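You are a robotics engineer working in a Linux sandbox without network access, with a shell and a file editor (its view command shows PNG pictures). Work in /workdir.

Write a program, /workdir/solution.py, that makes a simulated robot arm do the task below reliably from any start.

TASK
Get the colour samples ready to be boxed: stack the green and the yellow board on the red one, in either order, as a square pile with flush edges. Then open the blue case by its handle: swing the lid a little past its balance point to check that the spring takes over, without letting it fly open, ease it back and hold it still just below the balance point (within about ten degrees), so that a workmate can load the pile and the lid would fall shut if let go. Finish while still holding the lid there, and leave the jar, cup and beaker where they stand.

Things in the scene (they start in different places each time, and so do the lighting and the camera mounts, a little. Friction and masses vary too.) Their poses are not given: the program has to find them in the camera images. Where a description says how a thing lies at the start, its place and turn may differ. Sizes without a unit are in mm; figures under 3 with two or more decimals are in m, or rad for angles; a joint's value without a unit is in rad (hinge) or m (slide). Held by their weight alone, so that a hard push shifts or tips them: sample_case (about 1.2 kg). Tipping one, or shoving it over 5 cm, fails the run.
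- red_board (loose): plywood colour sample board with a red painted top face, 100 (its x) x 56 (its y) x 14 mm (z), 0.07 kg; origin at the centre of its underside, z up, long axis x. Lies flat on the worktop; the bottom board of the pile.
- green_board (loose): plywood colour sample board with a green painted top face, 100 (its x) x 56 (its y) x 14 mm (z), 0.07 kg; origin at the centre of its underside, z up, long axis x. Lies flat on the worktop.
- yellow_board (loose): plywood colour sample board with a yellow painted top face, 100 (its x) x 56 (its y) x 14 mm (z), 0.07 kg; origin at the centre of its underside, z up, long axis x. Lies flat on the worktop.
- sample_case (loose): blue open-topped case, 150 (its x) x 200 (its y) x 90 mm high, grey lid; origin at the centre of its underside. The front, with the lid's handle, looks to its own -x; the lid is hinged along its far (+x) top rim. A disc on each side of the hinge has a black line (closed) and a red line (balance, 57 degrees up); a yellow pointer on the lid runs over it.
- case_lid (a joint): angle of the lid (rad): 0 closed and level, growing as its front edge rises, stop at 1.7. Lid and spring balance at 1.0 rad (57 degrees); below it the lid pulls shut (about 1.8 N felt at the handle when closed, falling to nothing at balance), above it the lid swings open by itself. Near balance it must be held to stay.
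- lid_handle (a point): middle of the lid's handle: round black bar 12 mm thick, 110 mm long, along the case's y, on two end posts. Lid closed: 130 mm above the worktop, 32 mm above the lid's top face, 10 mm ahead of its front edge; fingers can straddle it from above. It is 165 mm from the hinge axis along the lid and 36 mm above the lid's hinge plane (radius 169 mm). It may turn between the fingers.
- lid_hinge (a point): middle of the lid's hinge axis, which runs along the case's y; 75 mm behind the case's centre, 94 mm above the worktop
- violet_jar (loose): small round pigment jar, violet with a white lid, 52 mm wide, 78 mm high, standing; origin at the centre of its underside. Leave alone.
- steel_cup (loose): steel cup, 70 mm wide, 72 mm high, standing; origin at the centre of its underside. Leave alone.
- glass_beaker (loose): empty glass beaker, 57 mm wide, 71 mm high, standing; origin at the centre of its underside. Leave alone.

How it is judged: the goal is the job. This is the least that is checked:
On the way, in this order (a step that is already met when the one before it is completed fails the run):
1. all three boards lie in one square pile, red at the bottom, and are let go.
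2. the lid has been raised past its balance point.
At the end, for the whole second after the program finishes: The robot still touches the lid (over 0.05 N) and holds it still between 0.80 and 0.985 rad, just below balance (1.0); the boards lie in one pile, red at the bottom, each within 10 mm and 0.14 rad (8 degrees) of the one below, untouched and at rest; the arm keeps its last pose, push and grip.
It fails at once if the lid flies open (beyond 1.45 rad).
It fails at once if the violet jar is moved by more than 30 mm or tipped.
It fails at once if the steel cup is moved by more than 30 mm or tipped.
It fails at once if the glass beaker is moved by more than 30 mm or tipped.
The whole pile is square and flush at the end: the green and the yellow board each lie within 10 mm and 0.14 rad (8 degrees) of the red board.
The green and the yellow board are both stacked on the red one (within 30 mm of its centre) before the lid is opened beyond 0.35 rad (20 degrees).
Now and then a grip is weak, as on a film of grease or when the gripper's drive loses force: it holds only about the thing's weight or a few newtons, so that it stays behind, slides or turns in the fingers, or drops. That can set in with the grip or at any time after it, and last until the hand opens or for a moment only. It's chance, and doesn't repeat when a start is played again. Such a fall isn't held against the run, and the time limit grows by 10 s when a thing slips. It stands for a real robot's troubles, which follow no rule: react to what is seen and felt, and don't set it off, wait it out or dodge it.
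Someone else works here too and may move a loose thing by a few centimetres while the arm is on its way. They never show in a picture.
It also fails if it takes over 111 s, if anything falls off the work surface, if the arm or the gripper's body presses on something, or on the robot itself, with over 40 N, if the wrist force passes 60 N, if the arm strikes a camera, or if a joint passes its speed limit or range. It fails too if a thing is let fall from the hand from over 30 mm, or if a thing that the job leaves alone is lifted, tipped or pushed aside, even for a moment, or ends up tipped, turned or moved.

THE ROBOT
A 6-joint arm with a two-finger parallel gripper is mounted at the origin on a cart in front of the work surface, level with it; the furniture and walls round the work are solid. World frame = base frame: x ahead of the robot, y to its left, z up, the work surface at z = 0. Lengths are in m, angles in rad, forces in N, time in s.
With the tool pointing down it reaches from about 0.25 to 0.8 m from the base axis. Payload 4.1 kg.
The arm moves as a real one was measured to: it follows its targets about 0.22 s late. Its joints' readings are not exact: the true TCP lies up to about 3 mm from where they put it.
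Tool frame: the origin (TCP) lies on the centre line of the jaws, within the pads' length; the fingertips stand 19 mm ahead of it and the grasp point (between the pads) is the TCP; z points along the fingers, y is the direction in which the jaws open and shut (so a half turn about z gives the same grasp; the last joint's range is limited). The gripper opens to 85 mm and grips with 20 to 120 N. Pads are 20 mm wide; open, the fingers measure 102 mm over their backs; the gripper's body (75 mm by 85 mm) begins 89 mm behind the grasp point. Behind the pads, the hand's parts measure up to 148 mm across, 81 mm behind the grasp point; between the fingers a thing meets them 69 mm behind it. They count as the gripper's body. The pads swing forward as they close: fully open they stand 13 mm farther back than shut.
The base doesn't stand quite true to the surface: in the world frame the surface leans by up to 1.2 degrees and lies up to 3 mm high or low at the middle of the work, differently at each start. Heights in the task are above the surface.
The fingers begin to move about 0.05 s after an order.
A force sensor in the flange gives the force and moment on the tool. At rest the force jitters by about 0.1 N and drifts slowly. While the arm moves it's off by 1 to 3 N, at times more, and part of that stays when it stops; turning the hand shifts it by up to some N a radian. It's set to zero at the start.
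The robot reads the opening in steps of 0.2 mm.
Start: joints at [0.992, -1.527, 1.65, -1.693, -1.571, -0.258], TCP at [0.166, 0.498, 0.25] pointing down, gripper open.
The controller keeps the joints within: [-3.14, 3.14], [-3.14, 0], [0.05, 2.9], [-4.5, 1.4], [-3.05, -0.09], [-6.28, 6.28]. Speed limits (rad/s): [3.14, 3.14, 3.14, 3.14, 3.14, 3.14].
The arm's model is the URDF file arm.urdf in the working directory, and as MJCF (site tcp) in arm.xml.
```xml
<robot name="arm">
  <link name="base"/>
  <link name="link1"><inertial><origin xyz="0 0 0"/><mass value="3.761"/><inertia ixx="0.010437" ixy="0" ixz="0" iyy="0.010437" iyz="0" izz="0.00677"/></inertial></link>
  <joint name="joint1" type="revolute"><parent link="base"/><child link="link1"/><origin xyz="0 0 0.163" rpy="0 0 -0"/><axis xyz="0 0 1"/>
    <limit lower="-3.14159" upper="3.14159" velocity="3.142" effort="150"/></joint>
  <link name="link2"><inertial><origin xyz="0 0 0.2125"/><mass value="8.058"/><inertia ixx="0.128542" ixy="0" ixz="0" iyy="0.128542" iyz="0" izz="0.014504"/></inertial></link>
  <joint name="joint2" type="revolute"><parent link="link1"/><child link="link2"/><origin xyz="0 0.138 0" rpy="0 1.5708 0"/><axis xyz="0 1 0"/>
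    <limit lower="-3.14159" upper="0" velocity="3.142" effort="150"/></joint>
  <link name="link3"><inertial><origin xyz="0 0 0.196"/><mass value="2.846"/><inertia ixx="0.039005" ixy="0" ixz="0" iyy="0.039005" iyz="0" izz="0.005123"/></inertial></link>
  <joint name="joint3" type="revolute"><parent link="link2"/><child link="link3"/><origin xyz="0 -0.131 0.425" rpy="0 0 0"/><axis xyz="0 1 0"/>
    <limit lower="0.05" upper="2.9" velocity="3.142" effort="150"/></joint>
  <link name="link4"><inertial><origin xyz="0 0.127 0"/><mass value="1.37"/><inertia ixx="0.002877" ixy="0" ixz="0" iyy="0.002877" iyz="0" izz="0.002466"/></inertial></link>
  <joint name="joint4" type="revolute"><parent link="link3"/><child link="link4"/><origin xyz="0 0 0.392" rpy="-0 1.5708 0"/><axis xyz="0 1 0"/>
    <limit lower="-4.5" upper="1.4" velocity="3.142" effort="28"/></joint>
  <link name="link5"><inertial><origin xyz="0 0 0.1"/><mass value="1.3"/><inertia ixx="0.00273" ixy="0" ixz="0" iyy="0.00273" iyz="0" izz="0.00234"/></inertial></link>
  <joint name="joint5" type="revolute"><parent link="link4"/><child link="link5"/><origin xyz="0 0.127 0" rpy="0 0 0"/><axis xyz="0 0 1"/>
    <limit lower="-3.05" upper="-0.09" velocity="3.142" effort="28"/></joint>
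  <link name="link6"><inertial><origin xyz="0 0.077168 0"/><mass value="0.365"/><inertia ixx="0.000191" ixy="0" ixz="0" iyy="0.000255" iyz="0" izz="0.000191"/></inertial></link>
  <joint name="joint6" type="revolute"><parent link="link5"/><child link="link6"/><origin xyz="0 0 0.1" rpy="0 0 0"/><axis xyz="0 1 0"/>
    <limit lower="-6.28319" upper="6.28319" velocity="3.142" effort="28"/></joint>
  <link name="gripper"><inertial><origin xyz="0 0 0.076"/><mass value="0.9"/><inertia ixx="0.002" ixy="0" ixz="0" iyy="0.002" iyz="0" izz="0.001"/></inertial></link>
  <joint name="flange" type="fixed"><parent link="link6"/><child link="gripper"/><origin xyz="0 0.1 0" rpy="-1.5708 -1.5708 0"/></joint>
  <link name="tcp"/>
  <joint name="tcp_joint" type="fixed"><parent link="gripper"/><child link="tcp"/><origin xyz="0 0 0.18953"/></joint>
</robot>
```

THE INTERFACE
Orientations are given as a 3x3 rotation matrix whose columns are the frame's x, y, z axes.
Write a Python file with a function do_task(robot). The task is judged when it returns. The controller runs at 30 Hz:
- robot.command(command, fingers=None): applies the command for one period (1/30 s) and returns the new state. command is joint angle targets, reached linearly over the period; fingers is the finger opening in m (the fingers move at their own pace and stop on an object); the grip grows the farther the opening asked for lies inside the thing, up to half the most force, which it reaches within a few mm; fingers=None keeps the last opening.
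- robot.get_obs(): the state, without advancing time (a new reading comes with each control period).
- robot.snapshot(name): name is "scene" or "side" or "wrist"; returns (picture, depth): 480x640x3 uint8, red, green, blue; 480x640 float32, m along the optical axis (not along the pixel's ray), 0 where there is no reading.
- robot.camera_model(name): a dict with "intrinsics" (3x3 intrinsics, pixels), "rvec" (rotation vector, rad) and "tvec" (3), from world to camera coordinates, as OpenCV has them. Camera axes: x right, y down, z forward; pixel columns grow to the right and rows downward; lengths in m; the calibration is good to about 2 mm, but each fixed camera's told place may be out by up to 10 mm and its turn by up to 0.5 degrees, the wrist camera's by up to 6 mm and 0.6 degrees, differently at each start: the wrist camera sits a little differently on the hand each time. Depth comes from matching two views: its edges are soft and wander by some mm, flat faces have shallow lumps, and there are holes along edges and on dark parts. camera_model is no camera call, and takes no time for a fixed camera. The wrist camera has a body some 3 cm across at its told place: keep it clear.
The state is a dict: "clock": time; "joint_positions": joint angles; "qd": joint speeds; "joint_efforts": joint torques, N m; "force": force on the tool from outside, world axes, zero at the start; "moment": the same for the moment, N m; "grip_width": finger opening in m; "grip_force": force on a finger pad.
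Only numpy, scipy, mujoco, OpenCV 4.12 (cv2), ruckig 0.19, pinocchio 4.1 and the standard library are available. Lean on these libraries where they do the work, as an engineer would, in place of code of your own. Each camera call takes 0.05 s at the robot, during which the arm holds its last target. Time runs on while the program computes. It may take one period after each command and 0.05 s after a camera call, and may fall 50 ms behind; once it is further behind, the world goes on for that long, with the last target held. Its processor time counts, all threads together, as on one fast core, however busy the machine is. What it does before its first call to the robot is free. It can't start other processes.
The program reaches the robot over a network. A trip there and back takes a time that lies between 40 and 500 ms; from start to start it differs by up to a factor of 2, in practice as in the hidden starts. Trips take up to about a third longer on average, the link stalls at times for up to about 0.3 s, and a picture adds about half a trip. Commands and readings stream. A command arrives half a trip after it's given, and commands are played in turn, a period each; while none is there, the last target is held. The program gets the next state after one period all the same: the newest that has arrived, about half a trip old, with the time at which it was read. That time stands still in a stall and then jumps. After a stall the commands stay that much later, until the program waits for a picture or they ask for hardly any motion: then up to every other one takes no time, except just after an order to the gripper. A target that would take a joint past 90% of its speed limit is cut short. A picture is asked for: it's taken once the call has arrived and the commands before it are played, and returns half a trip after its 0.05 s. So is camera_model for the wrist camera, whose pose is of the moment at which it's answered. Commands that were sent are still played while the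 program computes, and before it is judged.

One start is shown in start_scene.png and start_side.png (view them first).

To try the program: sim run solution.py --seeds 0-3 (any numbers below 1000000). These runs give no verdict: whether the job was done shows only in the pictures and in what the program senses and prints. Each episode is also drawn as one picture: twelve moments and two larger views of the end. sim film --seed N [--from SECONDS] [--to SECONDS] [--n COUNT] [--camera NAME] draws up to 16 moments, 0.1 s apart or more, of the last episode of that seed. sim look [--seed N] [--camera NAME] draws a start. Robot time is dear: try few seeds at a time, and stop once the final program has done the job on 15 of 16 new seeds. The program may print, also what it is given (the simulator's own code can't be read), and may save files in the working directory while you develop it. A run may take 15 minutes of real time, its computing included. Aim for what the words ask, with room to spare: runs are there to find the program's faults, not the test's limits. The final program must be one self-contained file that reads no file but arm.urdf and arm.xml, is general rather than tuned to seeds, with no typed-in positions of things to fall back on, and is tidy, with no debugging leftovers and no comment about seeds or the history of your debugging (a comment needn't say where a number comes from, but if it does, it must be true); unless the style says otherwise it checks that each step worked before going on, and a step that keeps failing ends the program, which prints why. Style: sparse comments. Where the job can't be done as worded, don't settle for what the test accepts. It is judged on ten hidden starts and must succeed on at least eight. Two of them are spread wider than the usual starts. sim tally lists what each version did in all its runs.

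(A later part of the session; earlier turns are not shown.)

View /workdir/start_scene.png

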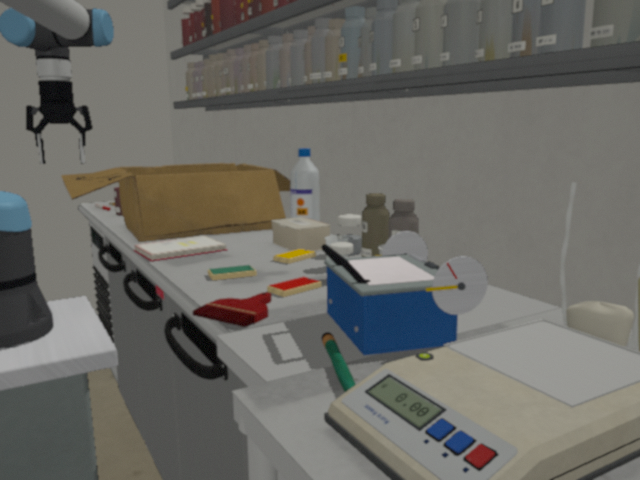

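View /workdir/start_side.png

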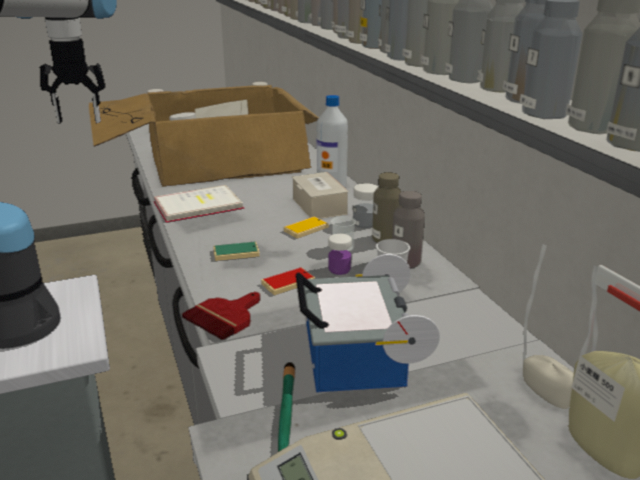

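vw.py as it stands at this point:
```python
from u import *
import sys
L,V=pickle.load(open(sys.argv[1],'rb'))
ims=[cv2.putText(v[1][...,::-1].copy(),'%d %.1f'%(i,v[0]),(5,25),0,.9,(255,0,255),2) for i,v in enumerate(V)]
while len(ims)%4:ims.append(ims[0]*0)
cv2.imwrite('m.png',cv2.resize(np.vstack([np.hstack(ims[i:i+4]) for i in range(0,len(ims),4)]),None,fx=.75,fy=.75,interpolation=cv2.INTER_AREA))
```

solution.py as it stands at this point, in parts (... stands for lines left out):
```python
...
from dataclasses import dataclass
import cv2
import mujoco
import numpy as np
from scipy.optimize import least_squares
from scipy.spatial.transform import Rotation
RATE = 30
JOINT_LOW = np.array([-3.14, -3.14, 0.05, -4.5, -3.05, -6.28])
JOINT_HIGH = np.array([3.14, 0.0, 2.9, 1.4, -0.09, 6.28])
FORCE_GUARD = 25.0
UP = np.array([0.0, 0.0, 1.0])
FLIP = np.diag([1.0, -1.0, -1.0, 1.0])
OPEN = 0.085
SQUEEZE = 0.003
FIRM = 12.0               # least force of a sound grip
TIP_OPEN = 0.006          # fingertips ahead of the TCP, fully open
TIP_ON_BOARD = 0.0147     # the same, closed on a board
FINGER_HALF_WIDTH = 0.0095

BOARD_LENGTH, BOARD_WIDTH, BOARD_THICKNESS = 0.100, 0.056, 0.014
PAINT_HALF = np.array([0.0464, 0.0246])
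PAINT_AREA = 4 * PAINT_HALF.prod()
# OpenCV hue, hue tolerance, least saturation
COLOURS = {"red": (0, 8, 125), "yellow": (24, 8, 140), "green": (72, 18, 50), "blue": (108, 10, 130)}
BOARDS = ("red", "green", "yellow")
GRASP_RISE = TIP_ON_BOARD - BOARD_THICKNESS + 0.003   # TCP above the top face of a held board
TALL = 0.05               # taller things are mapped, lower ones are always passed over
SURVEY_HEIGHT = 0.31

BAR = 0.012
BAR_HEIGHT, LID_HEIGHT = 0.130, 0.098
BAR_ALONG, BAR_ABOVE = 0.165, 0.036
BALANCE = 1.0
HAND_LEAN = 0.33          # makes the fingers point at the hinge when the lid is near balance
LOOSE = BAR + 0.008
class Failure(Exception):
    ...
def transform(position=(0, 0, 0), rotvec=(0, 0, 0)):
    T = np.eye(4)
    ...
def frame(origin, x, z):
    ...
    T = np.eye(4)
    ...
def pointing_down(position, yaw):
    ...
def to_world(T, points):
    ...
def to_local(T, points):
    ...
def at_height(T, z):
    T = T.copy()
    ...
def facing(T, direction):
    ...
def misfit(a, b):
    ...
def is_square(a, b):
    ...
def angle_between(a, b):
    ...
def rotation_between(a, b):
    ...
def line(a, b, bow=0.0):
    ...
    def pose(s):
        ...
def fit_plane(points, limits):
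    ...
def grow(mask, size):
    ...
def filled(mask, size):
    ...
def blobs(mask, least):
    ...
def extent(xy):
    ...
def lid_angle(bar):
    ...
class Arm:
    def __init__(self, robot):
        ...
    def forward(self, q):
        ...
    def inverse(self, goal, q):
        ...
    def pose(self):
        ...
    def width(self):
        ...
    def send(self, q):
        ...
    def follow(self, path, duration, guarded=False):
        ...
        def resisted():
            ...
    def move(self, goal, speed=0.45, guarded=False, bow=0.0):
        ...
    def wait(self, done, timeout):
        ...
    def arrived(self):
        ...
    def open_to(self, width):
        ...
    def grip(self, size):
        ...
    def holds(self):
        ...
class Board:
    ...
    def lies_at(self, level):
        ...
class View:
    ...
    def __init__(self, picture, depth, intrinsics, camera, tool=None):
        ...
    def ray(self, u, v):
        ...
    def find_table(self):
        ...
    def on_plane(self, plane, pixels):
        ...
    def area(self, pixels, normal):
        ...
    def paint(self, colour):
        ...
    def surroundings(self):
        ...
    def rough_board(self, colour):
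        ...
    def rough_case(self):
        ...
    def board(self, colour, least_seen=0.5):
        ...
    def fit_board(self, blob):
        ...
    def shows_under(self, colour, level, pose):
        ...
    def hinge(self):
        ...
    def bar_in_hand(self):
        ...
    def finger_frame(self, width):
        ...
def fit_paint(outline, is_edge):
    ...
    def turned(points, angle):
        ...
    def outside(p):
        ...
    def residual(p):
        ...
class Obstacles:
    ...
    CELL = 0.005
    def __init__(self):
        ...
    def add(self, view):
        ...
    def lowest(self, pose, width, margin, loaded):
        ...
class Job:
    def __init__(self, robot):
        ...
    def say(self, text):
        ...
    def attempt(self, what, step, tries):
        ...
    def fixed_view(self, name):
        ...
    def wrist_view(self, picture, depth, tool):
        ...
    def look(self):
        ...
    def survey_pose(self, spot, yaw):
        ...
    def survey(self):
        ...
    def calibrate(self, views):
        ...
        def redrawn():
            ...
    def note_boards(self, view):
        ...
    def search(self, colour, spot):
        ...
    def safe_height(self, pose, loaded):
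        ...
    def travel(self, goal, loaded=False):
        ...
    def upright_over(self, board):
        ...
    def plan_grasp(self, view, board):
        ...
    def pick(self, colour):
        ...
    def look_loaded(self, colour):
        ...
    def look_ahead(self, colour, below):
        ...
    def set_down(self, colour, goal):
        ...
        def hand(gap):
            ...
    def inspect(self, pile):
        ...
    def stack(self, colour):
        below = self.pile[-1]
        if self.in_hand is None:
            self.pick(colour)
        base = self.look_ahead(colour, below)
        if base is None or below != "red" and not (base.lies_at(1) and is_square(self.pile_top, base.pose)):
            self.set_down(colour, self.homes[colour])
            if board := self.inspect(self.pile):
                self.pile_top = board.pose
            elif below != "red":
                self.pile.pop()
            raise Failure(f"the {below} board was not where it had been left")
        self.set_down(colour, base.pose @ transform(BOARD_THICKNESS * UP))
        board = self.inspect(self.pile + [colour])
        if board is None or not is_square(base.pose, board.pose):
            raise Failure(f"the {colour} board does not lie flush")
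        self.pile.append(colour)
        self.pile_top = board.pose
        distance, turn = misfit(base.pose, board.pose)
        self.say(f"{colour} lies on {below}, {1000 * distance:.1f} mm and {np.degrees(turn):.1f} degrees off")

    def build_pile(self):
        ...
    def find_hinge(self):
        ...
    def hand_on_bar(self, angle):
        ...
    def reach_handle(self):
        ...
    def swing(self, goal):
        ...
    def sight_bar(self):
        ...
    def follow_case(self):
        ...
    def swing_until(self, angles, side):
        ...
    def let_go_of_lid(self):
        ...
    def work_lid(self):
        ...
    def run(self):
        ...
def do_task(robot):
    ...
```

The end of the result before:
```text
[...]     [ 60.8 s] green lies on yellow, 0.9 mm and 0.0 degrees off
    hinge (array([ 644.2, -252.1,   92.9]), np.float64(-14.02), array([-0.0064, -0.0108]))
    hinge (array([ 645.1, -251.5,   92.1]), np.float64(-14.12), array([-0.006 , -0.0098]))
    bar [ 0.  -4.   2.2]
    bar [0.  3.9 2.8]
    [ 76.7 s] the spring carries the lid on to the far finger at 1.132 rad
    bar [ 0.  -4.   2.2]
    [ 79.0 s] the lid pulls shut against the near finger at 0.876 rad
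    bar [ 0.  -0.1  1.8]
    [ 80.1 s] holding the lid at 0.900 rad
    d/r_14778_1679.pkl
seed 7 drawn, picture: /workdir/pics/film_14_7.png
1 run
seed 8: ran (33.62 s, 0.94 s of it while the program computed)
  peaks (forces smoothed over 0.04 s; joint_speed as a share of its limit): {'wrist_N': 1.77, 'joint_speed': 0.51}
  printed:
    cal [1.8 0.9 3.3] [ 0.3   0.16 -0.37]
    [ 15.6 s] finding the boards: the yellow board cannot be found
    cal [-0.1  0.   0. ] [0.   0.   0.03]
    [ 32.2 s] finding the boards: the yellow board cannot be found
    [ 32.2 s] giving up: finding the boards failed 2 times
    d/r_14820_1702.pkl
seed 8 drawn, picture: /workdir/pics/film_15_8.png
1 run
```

```bash
cd /workdir; python vw.py d/r_14778_1679.pkl; cp m.png m1.png;  python vw.py d/r_14820_1702.pkl
```

View /workdir/m.png

View /workdir/m1.png

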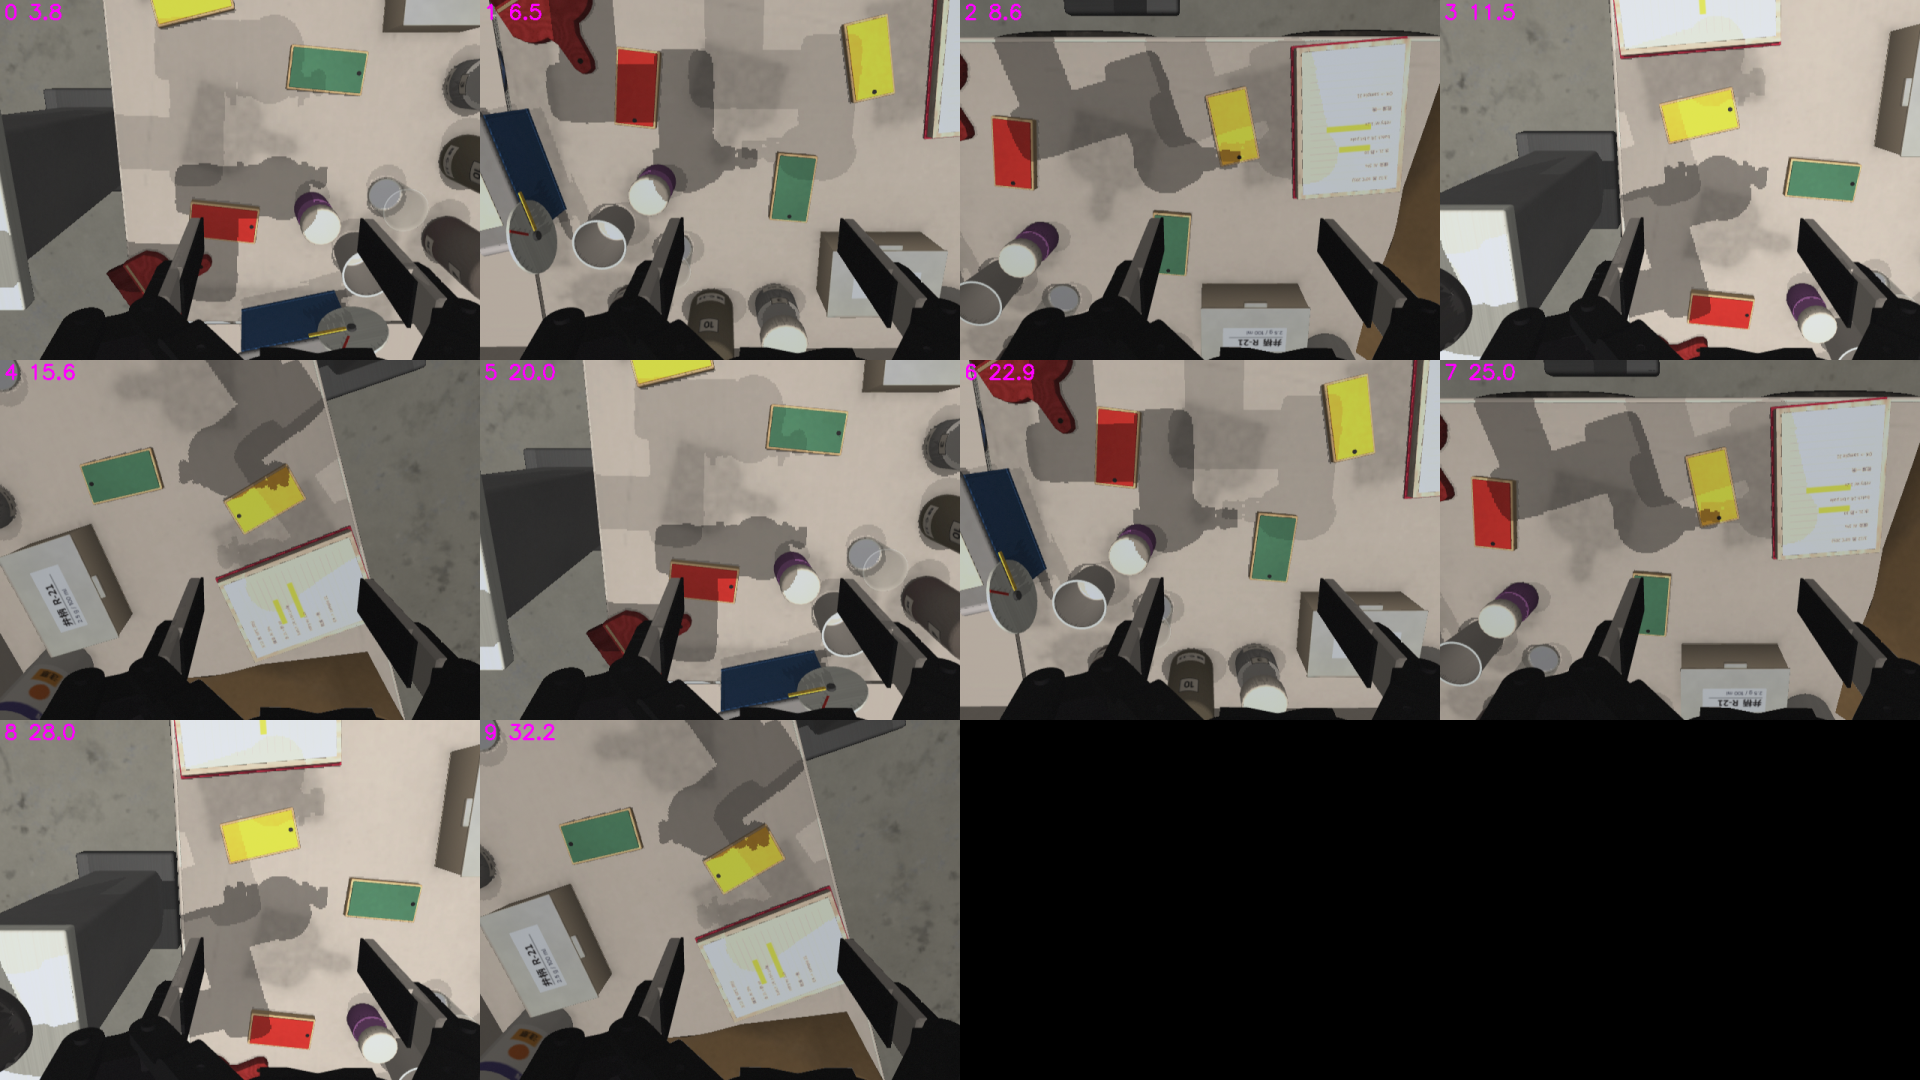

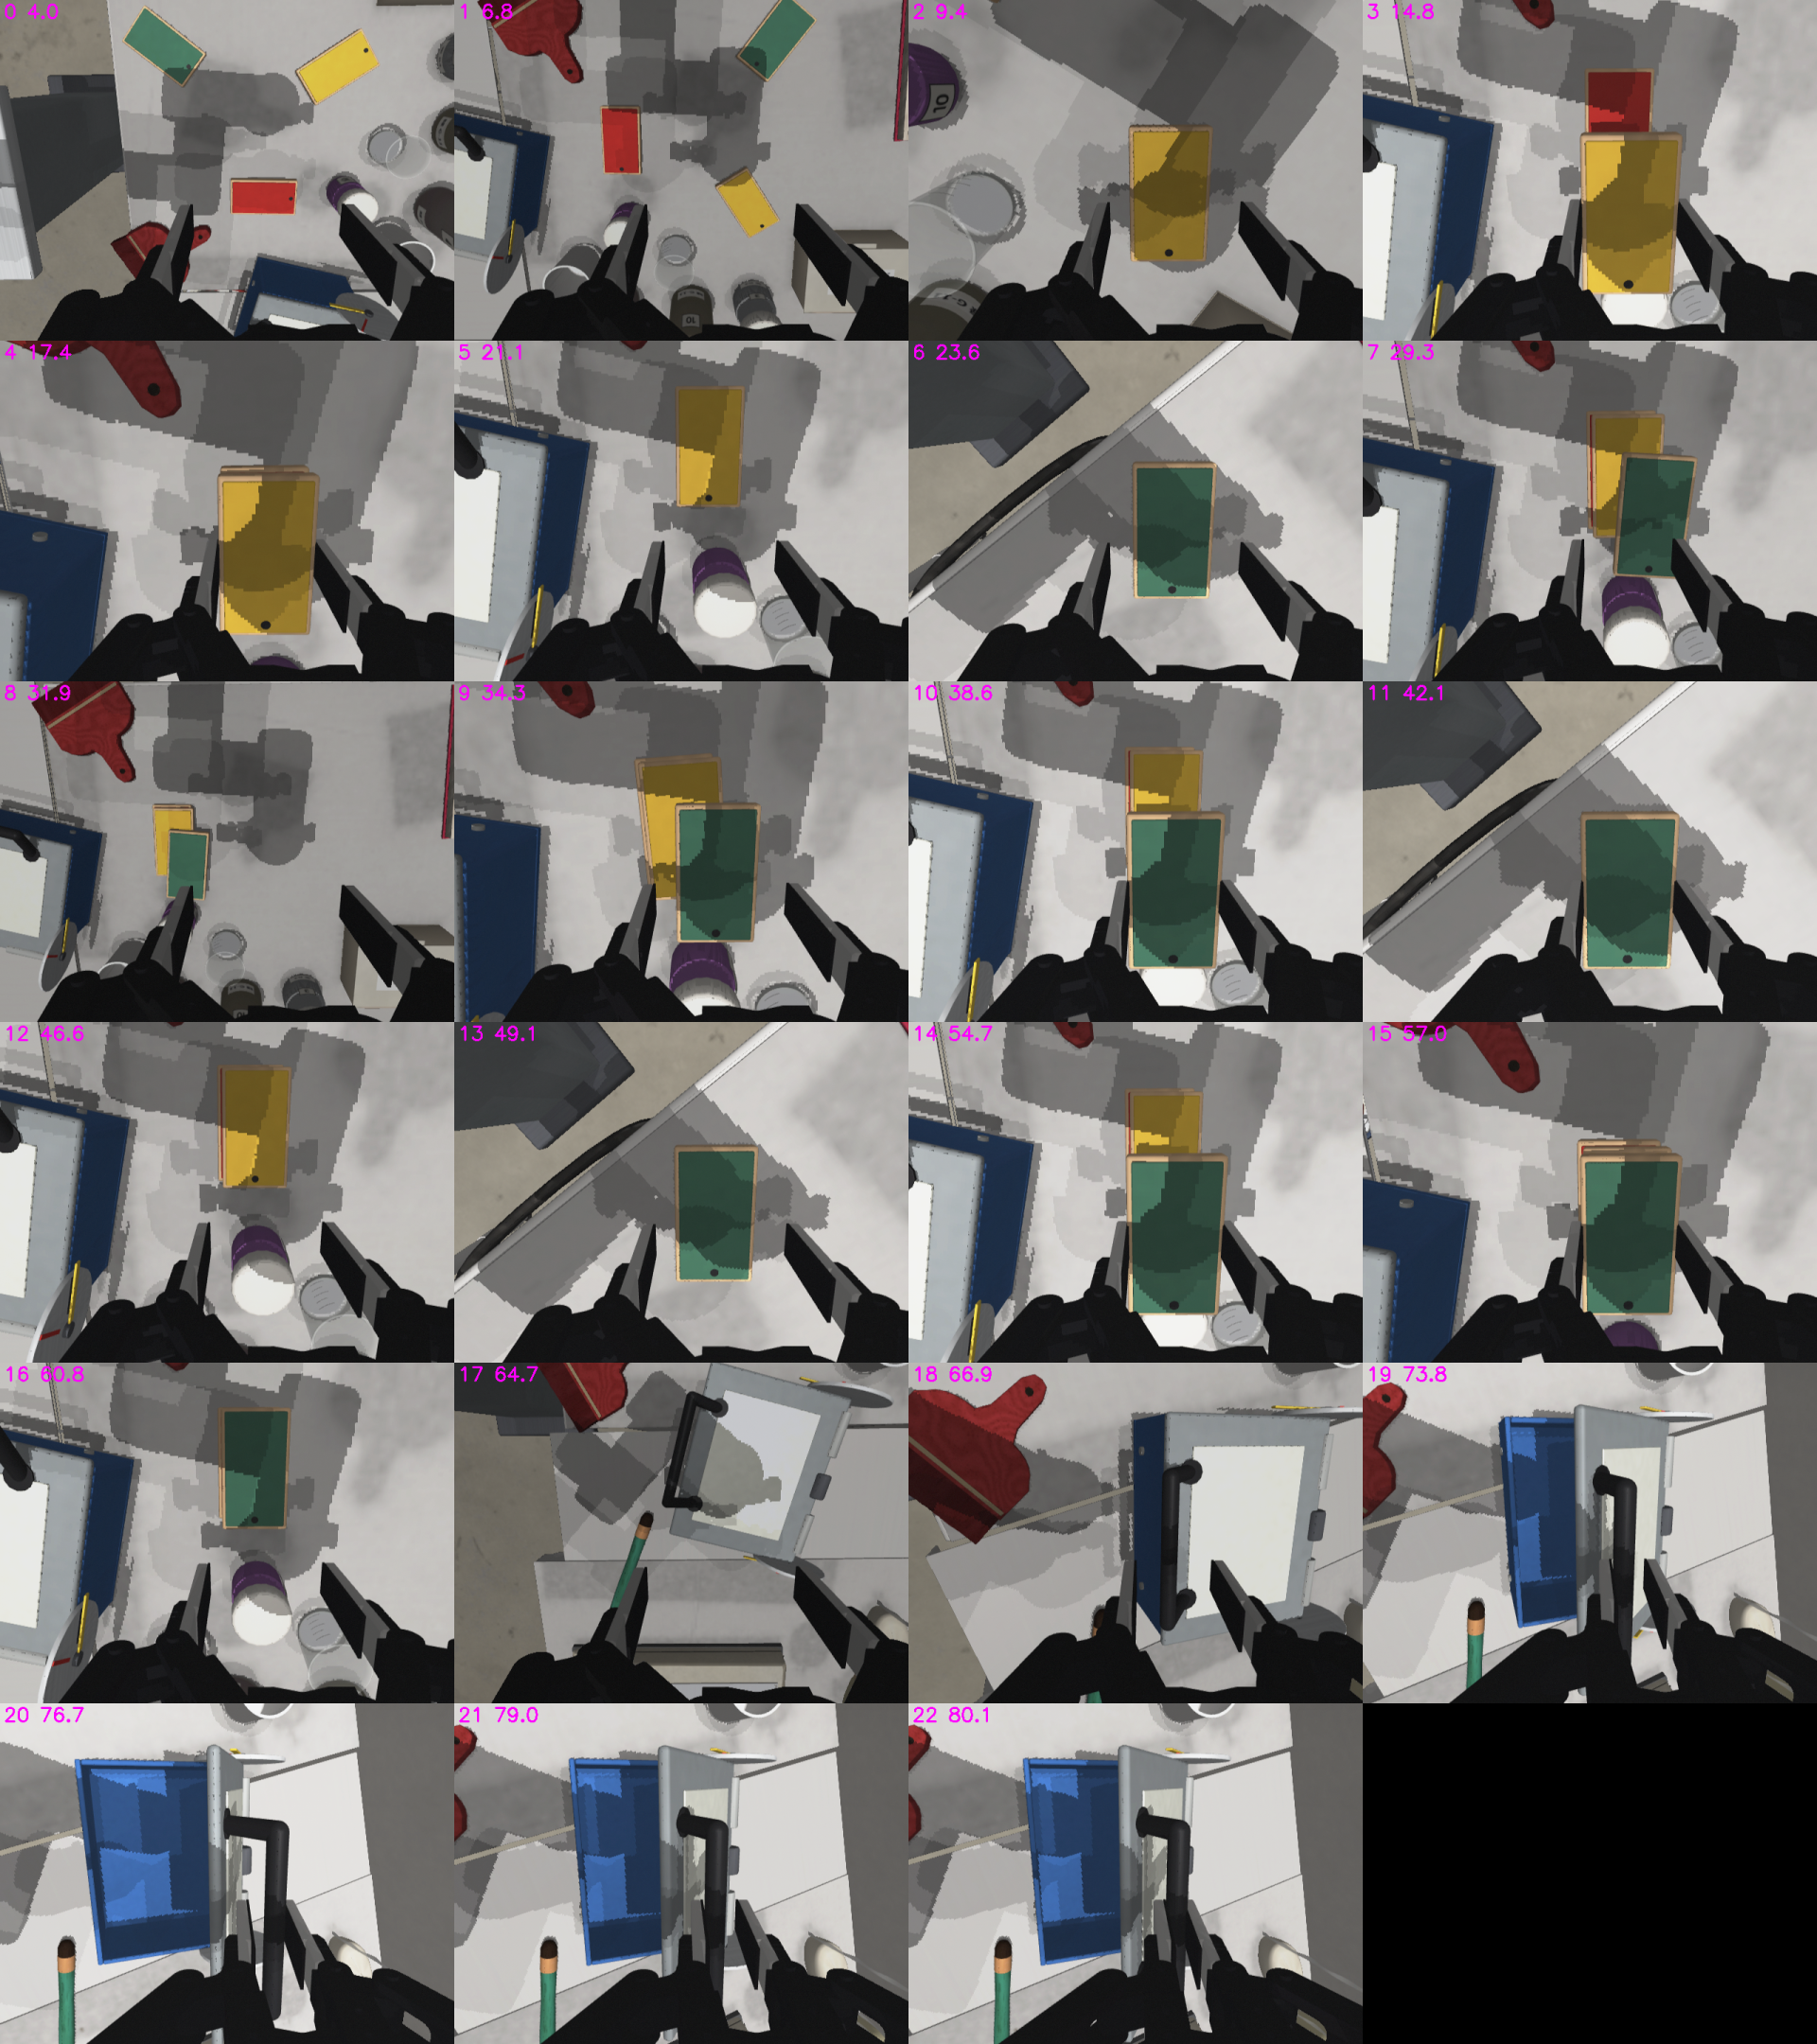

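```bash
cd /workdir; python - <<'E'
s=open('solution.py').read()
def rep(a,b,n=1):
    global s
    assert s.count(a)>=1,a
    s=s.replace(a,b)
rep('''            if board := self.inspect(self.pile):
                self.pile_top = board.pose
            elif below != "red":
                self.pile.pop()
''','''            if below != "red":
                self.pile.pop()
            if base is None:
                self.search(below, self.boards[below].pose[:3, 3])
''')
rep('"yellow": (24, 8, 140)','"yellow": (29, 14, 140)')
open('solution.py','w').write(s)
E
cat > t6.py <<'E'
from solution import *
import pickle,glob,sys
for fn in sys.argv[1:]:
  L,V=pickle.load(open(fn,'rb'))
  st={c:[] for c in BOARDS+('ply',)};miss=0
  for v in V[:-6] if len(V)>12 else V:
    v=View(*v[1:])
    for c in BOARDS:
      b=v.board(c,.2)
      if b is None:
        big=[k.sum() for k in blobs(v.paint(c),3000)] if c!='red' else []
        if big:print('   miss',c,big)
        continue
      P=to_local(b.pose,v.points);e=(abs(P[...,:2])-PAINT_HALF).max(-1);on=v.valid&(abs(P[...,2])<.002)
      st[c].append(v.hsv[on&(e<-.002)&(abs(P[...,0])<.035)])
      if c=='yellow':st['ply'].append(v.hsv[v.valid&(P[...,2]<.002)&(P[...,2]>-.012)&(e>.0015)&(e<.0035)&(v.hsv[...,2]>30)])
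  print(fn[2:],' | '.join(c[0]+' H%d-%d S%d-%d V%d'%(*np.percentile((a[:,0]+30)%180-30,[1,99]),*np.percentile(a[:,1],[1,99]),np.percentile(a[:,2],1)) for c in st if st[c] for a in [np.vstack(st[c])]))
E
python t6.py d/r_*.pkl; for s in $(seq 10 33); do sim look --seed $s --camera side >/dev/null; done; python -c "
import cv2,numpy as np
im=[cv2.imread(f'pics/look_{i}.png')[150:430,130:530] for i in range(8,32)]
cv2.imwrite('m.png',np.vstack([np.hstack(im[i:i+6]) for i in range(0,24,6)]))"
```

View /workdir/m.png

```text
r_14244_1309.pkl r H0-2 S175-193 V84 | g H74-77 S99-107 V87 | y H20-21 S173-183 V101 | p H17-21 S33-106 V78
r_14248_1308.pkl r H0-1 S153-182 V84 | g H73-76 S78-98 V109 | y H21-25 S158-174 V128 | p H19-22 S21-112 V86
r_14310_1394.pkl r H0-1 S176-194 V85 | g H74-78 S89-107 V55 | y H20-21 S173-184 V102 | p H16-21 S32-107 V73
r_14317_1393.pkl r H0-6 S129-181 V85 | g H73-77 S75-103 V72 | y H21-27 S149-174 V128 | p H17-22 S33-103 V54
r_14533_1513.pkl r H0-2 S166-188 V79 | g H75-78 S84-102 V68 | y H21-26 S166-178 V110 | p H17-23 S24-107 V82
r_14541_1515.pkl r H0-1 S177-191 V108 | g H75-78 S96-108 V81 | y H21-33 S155-179 V145 | p H15-28 S25-105 V70
r_14554_1514.pkl r H0-2 S163-195 V102 | g H73-77 S81-101 V71 | y H21-28 S159-179 V112 | p H18-33 S34-104 V41
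r_14556_1512.pkl r H0-2 S182-196 V97 | g H75-79 S96-108 V72 | y H22-31 S169-184 V117 | p H14-20 S11-111 V57
r_14694_1658.pkl r H0-2 S182-196 V97 | g H76-78 S96-108 V69 | y H22-31 S169-184 V117 | p H14-21 S16-113 V56
r_14778_1679.pkl r H0-2 S172-193 V88 | g H75-79 S82-104 V53 | y H22-25 S169-181 V86 | p H7-20 S40-133 V71
r_14820_1702.pkl r H0-1 S178-190 V96 | g H75-78 S101-109 V98 | y H20-34 S158-178 V109 | p H15-33 S18-93 V54
```

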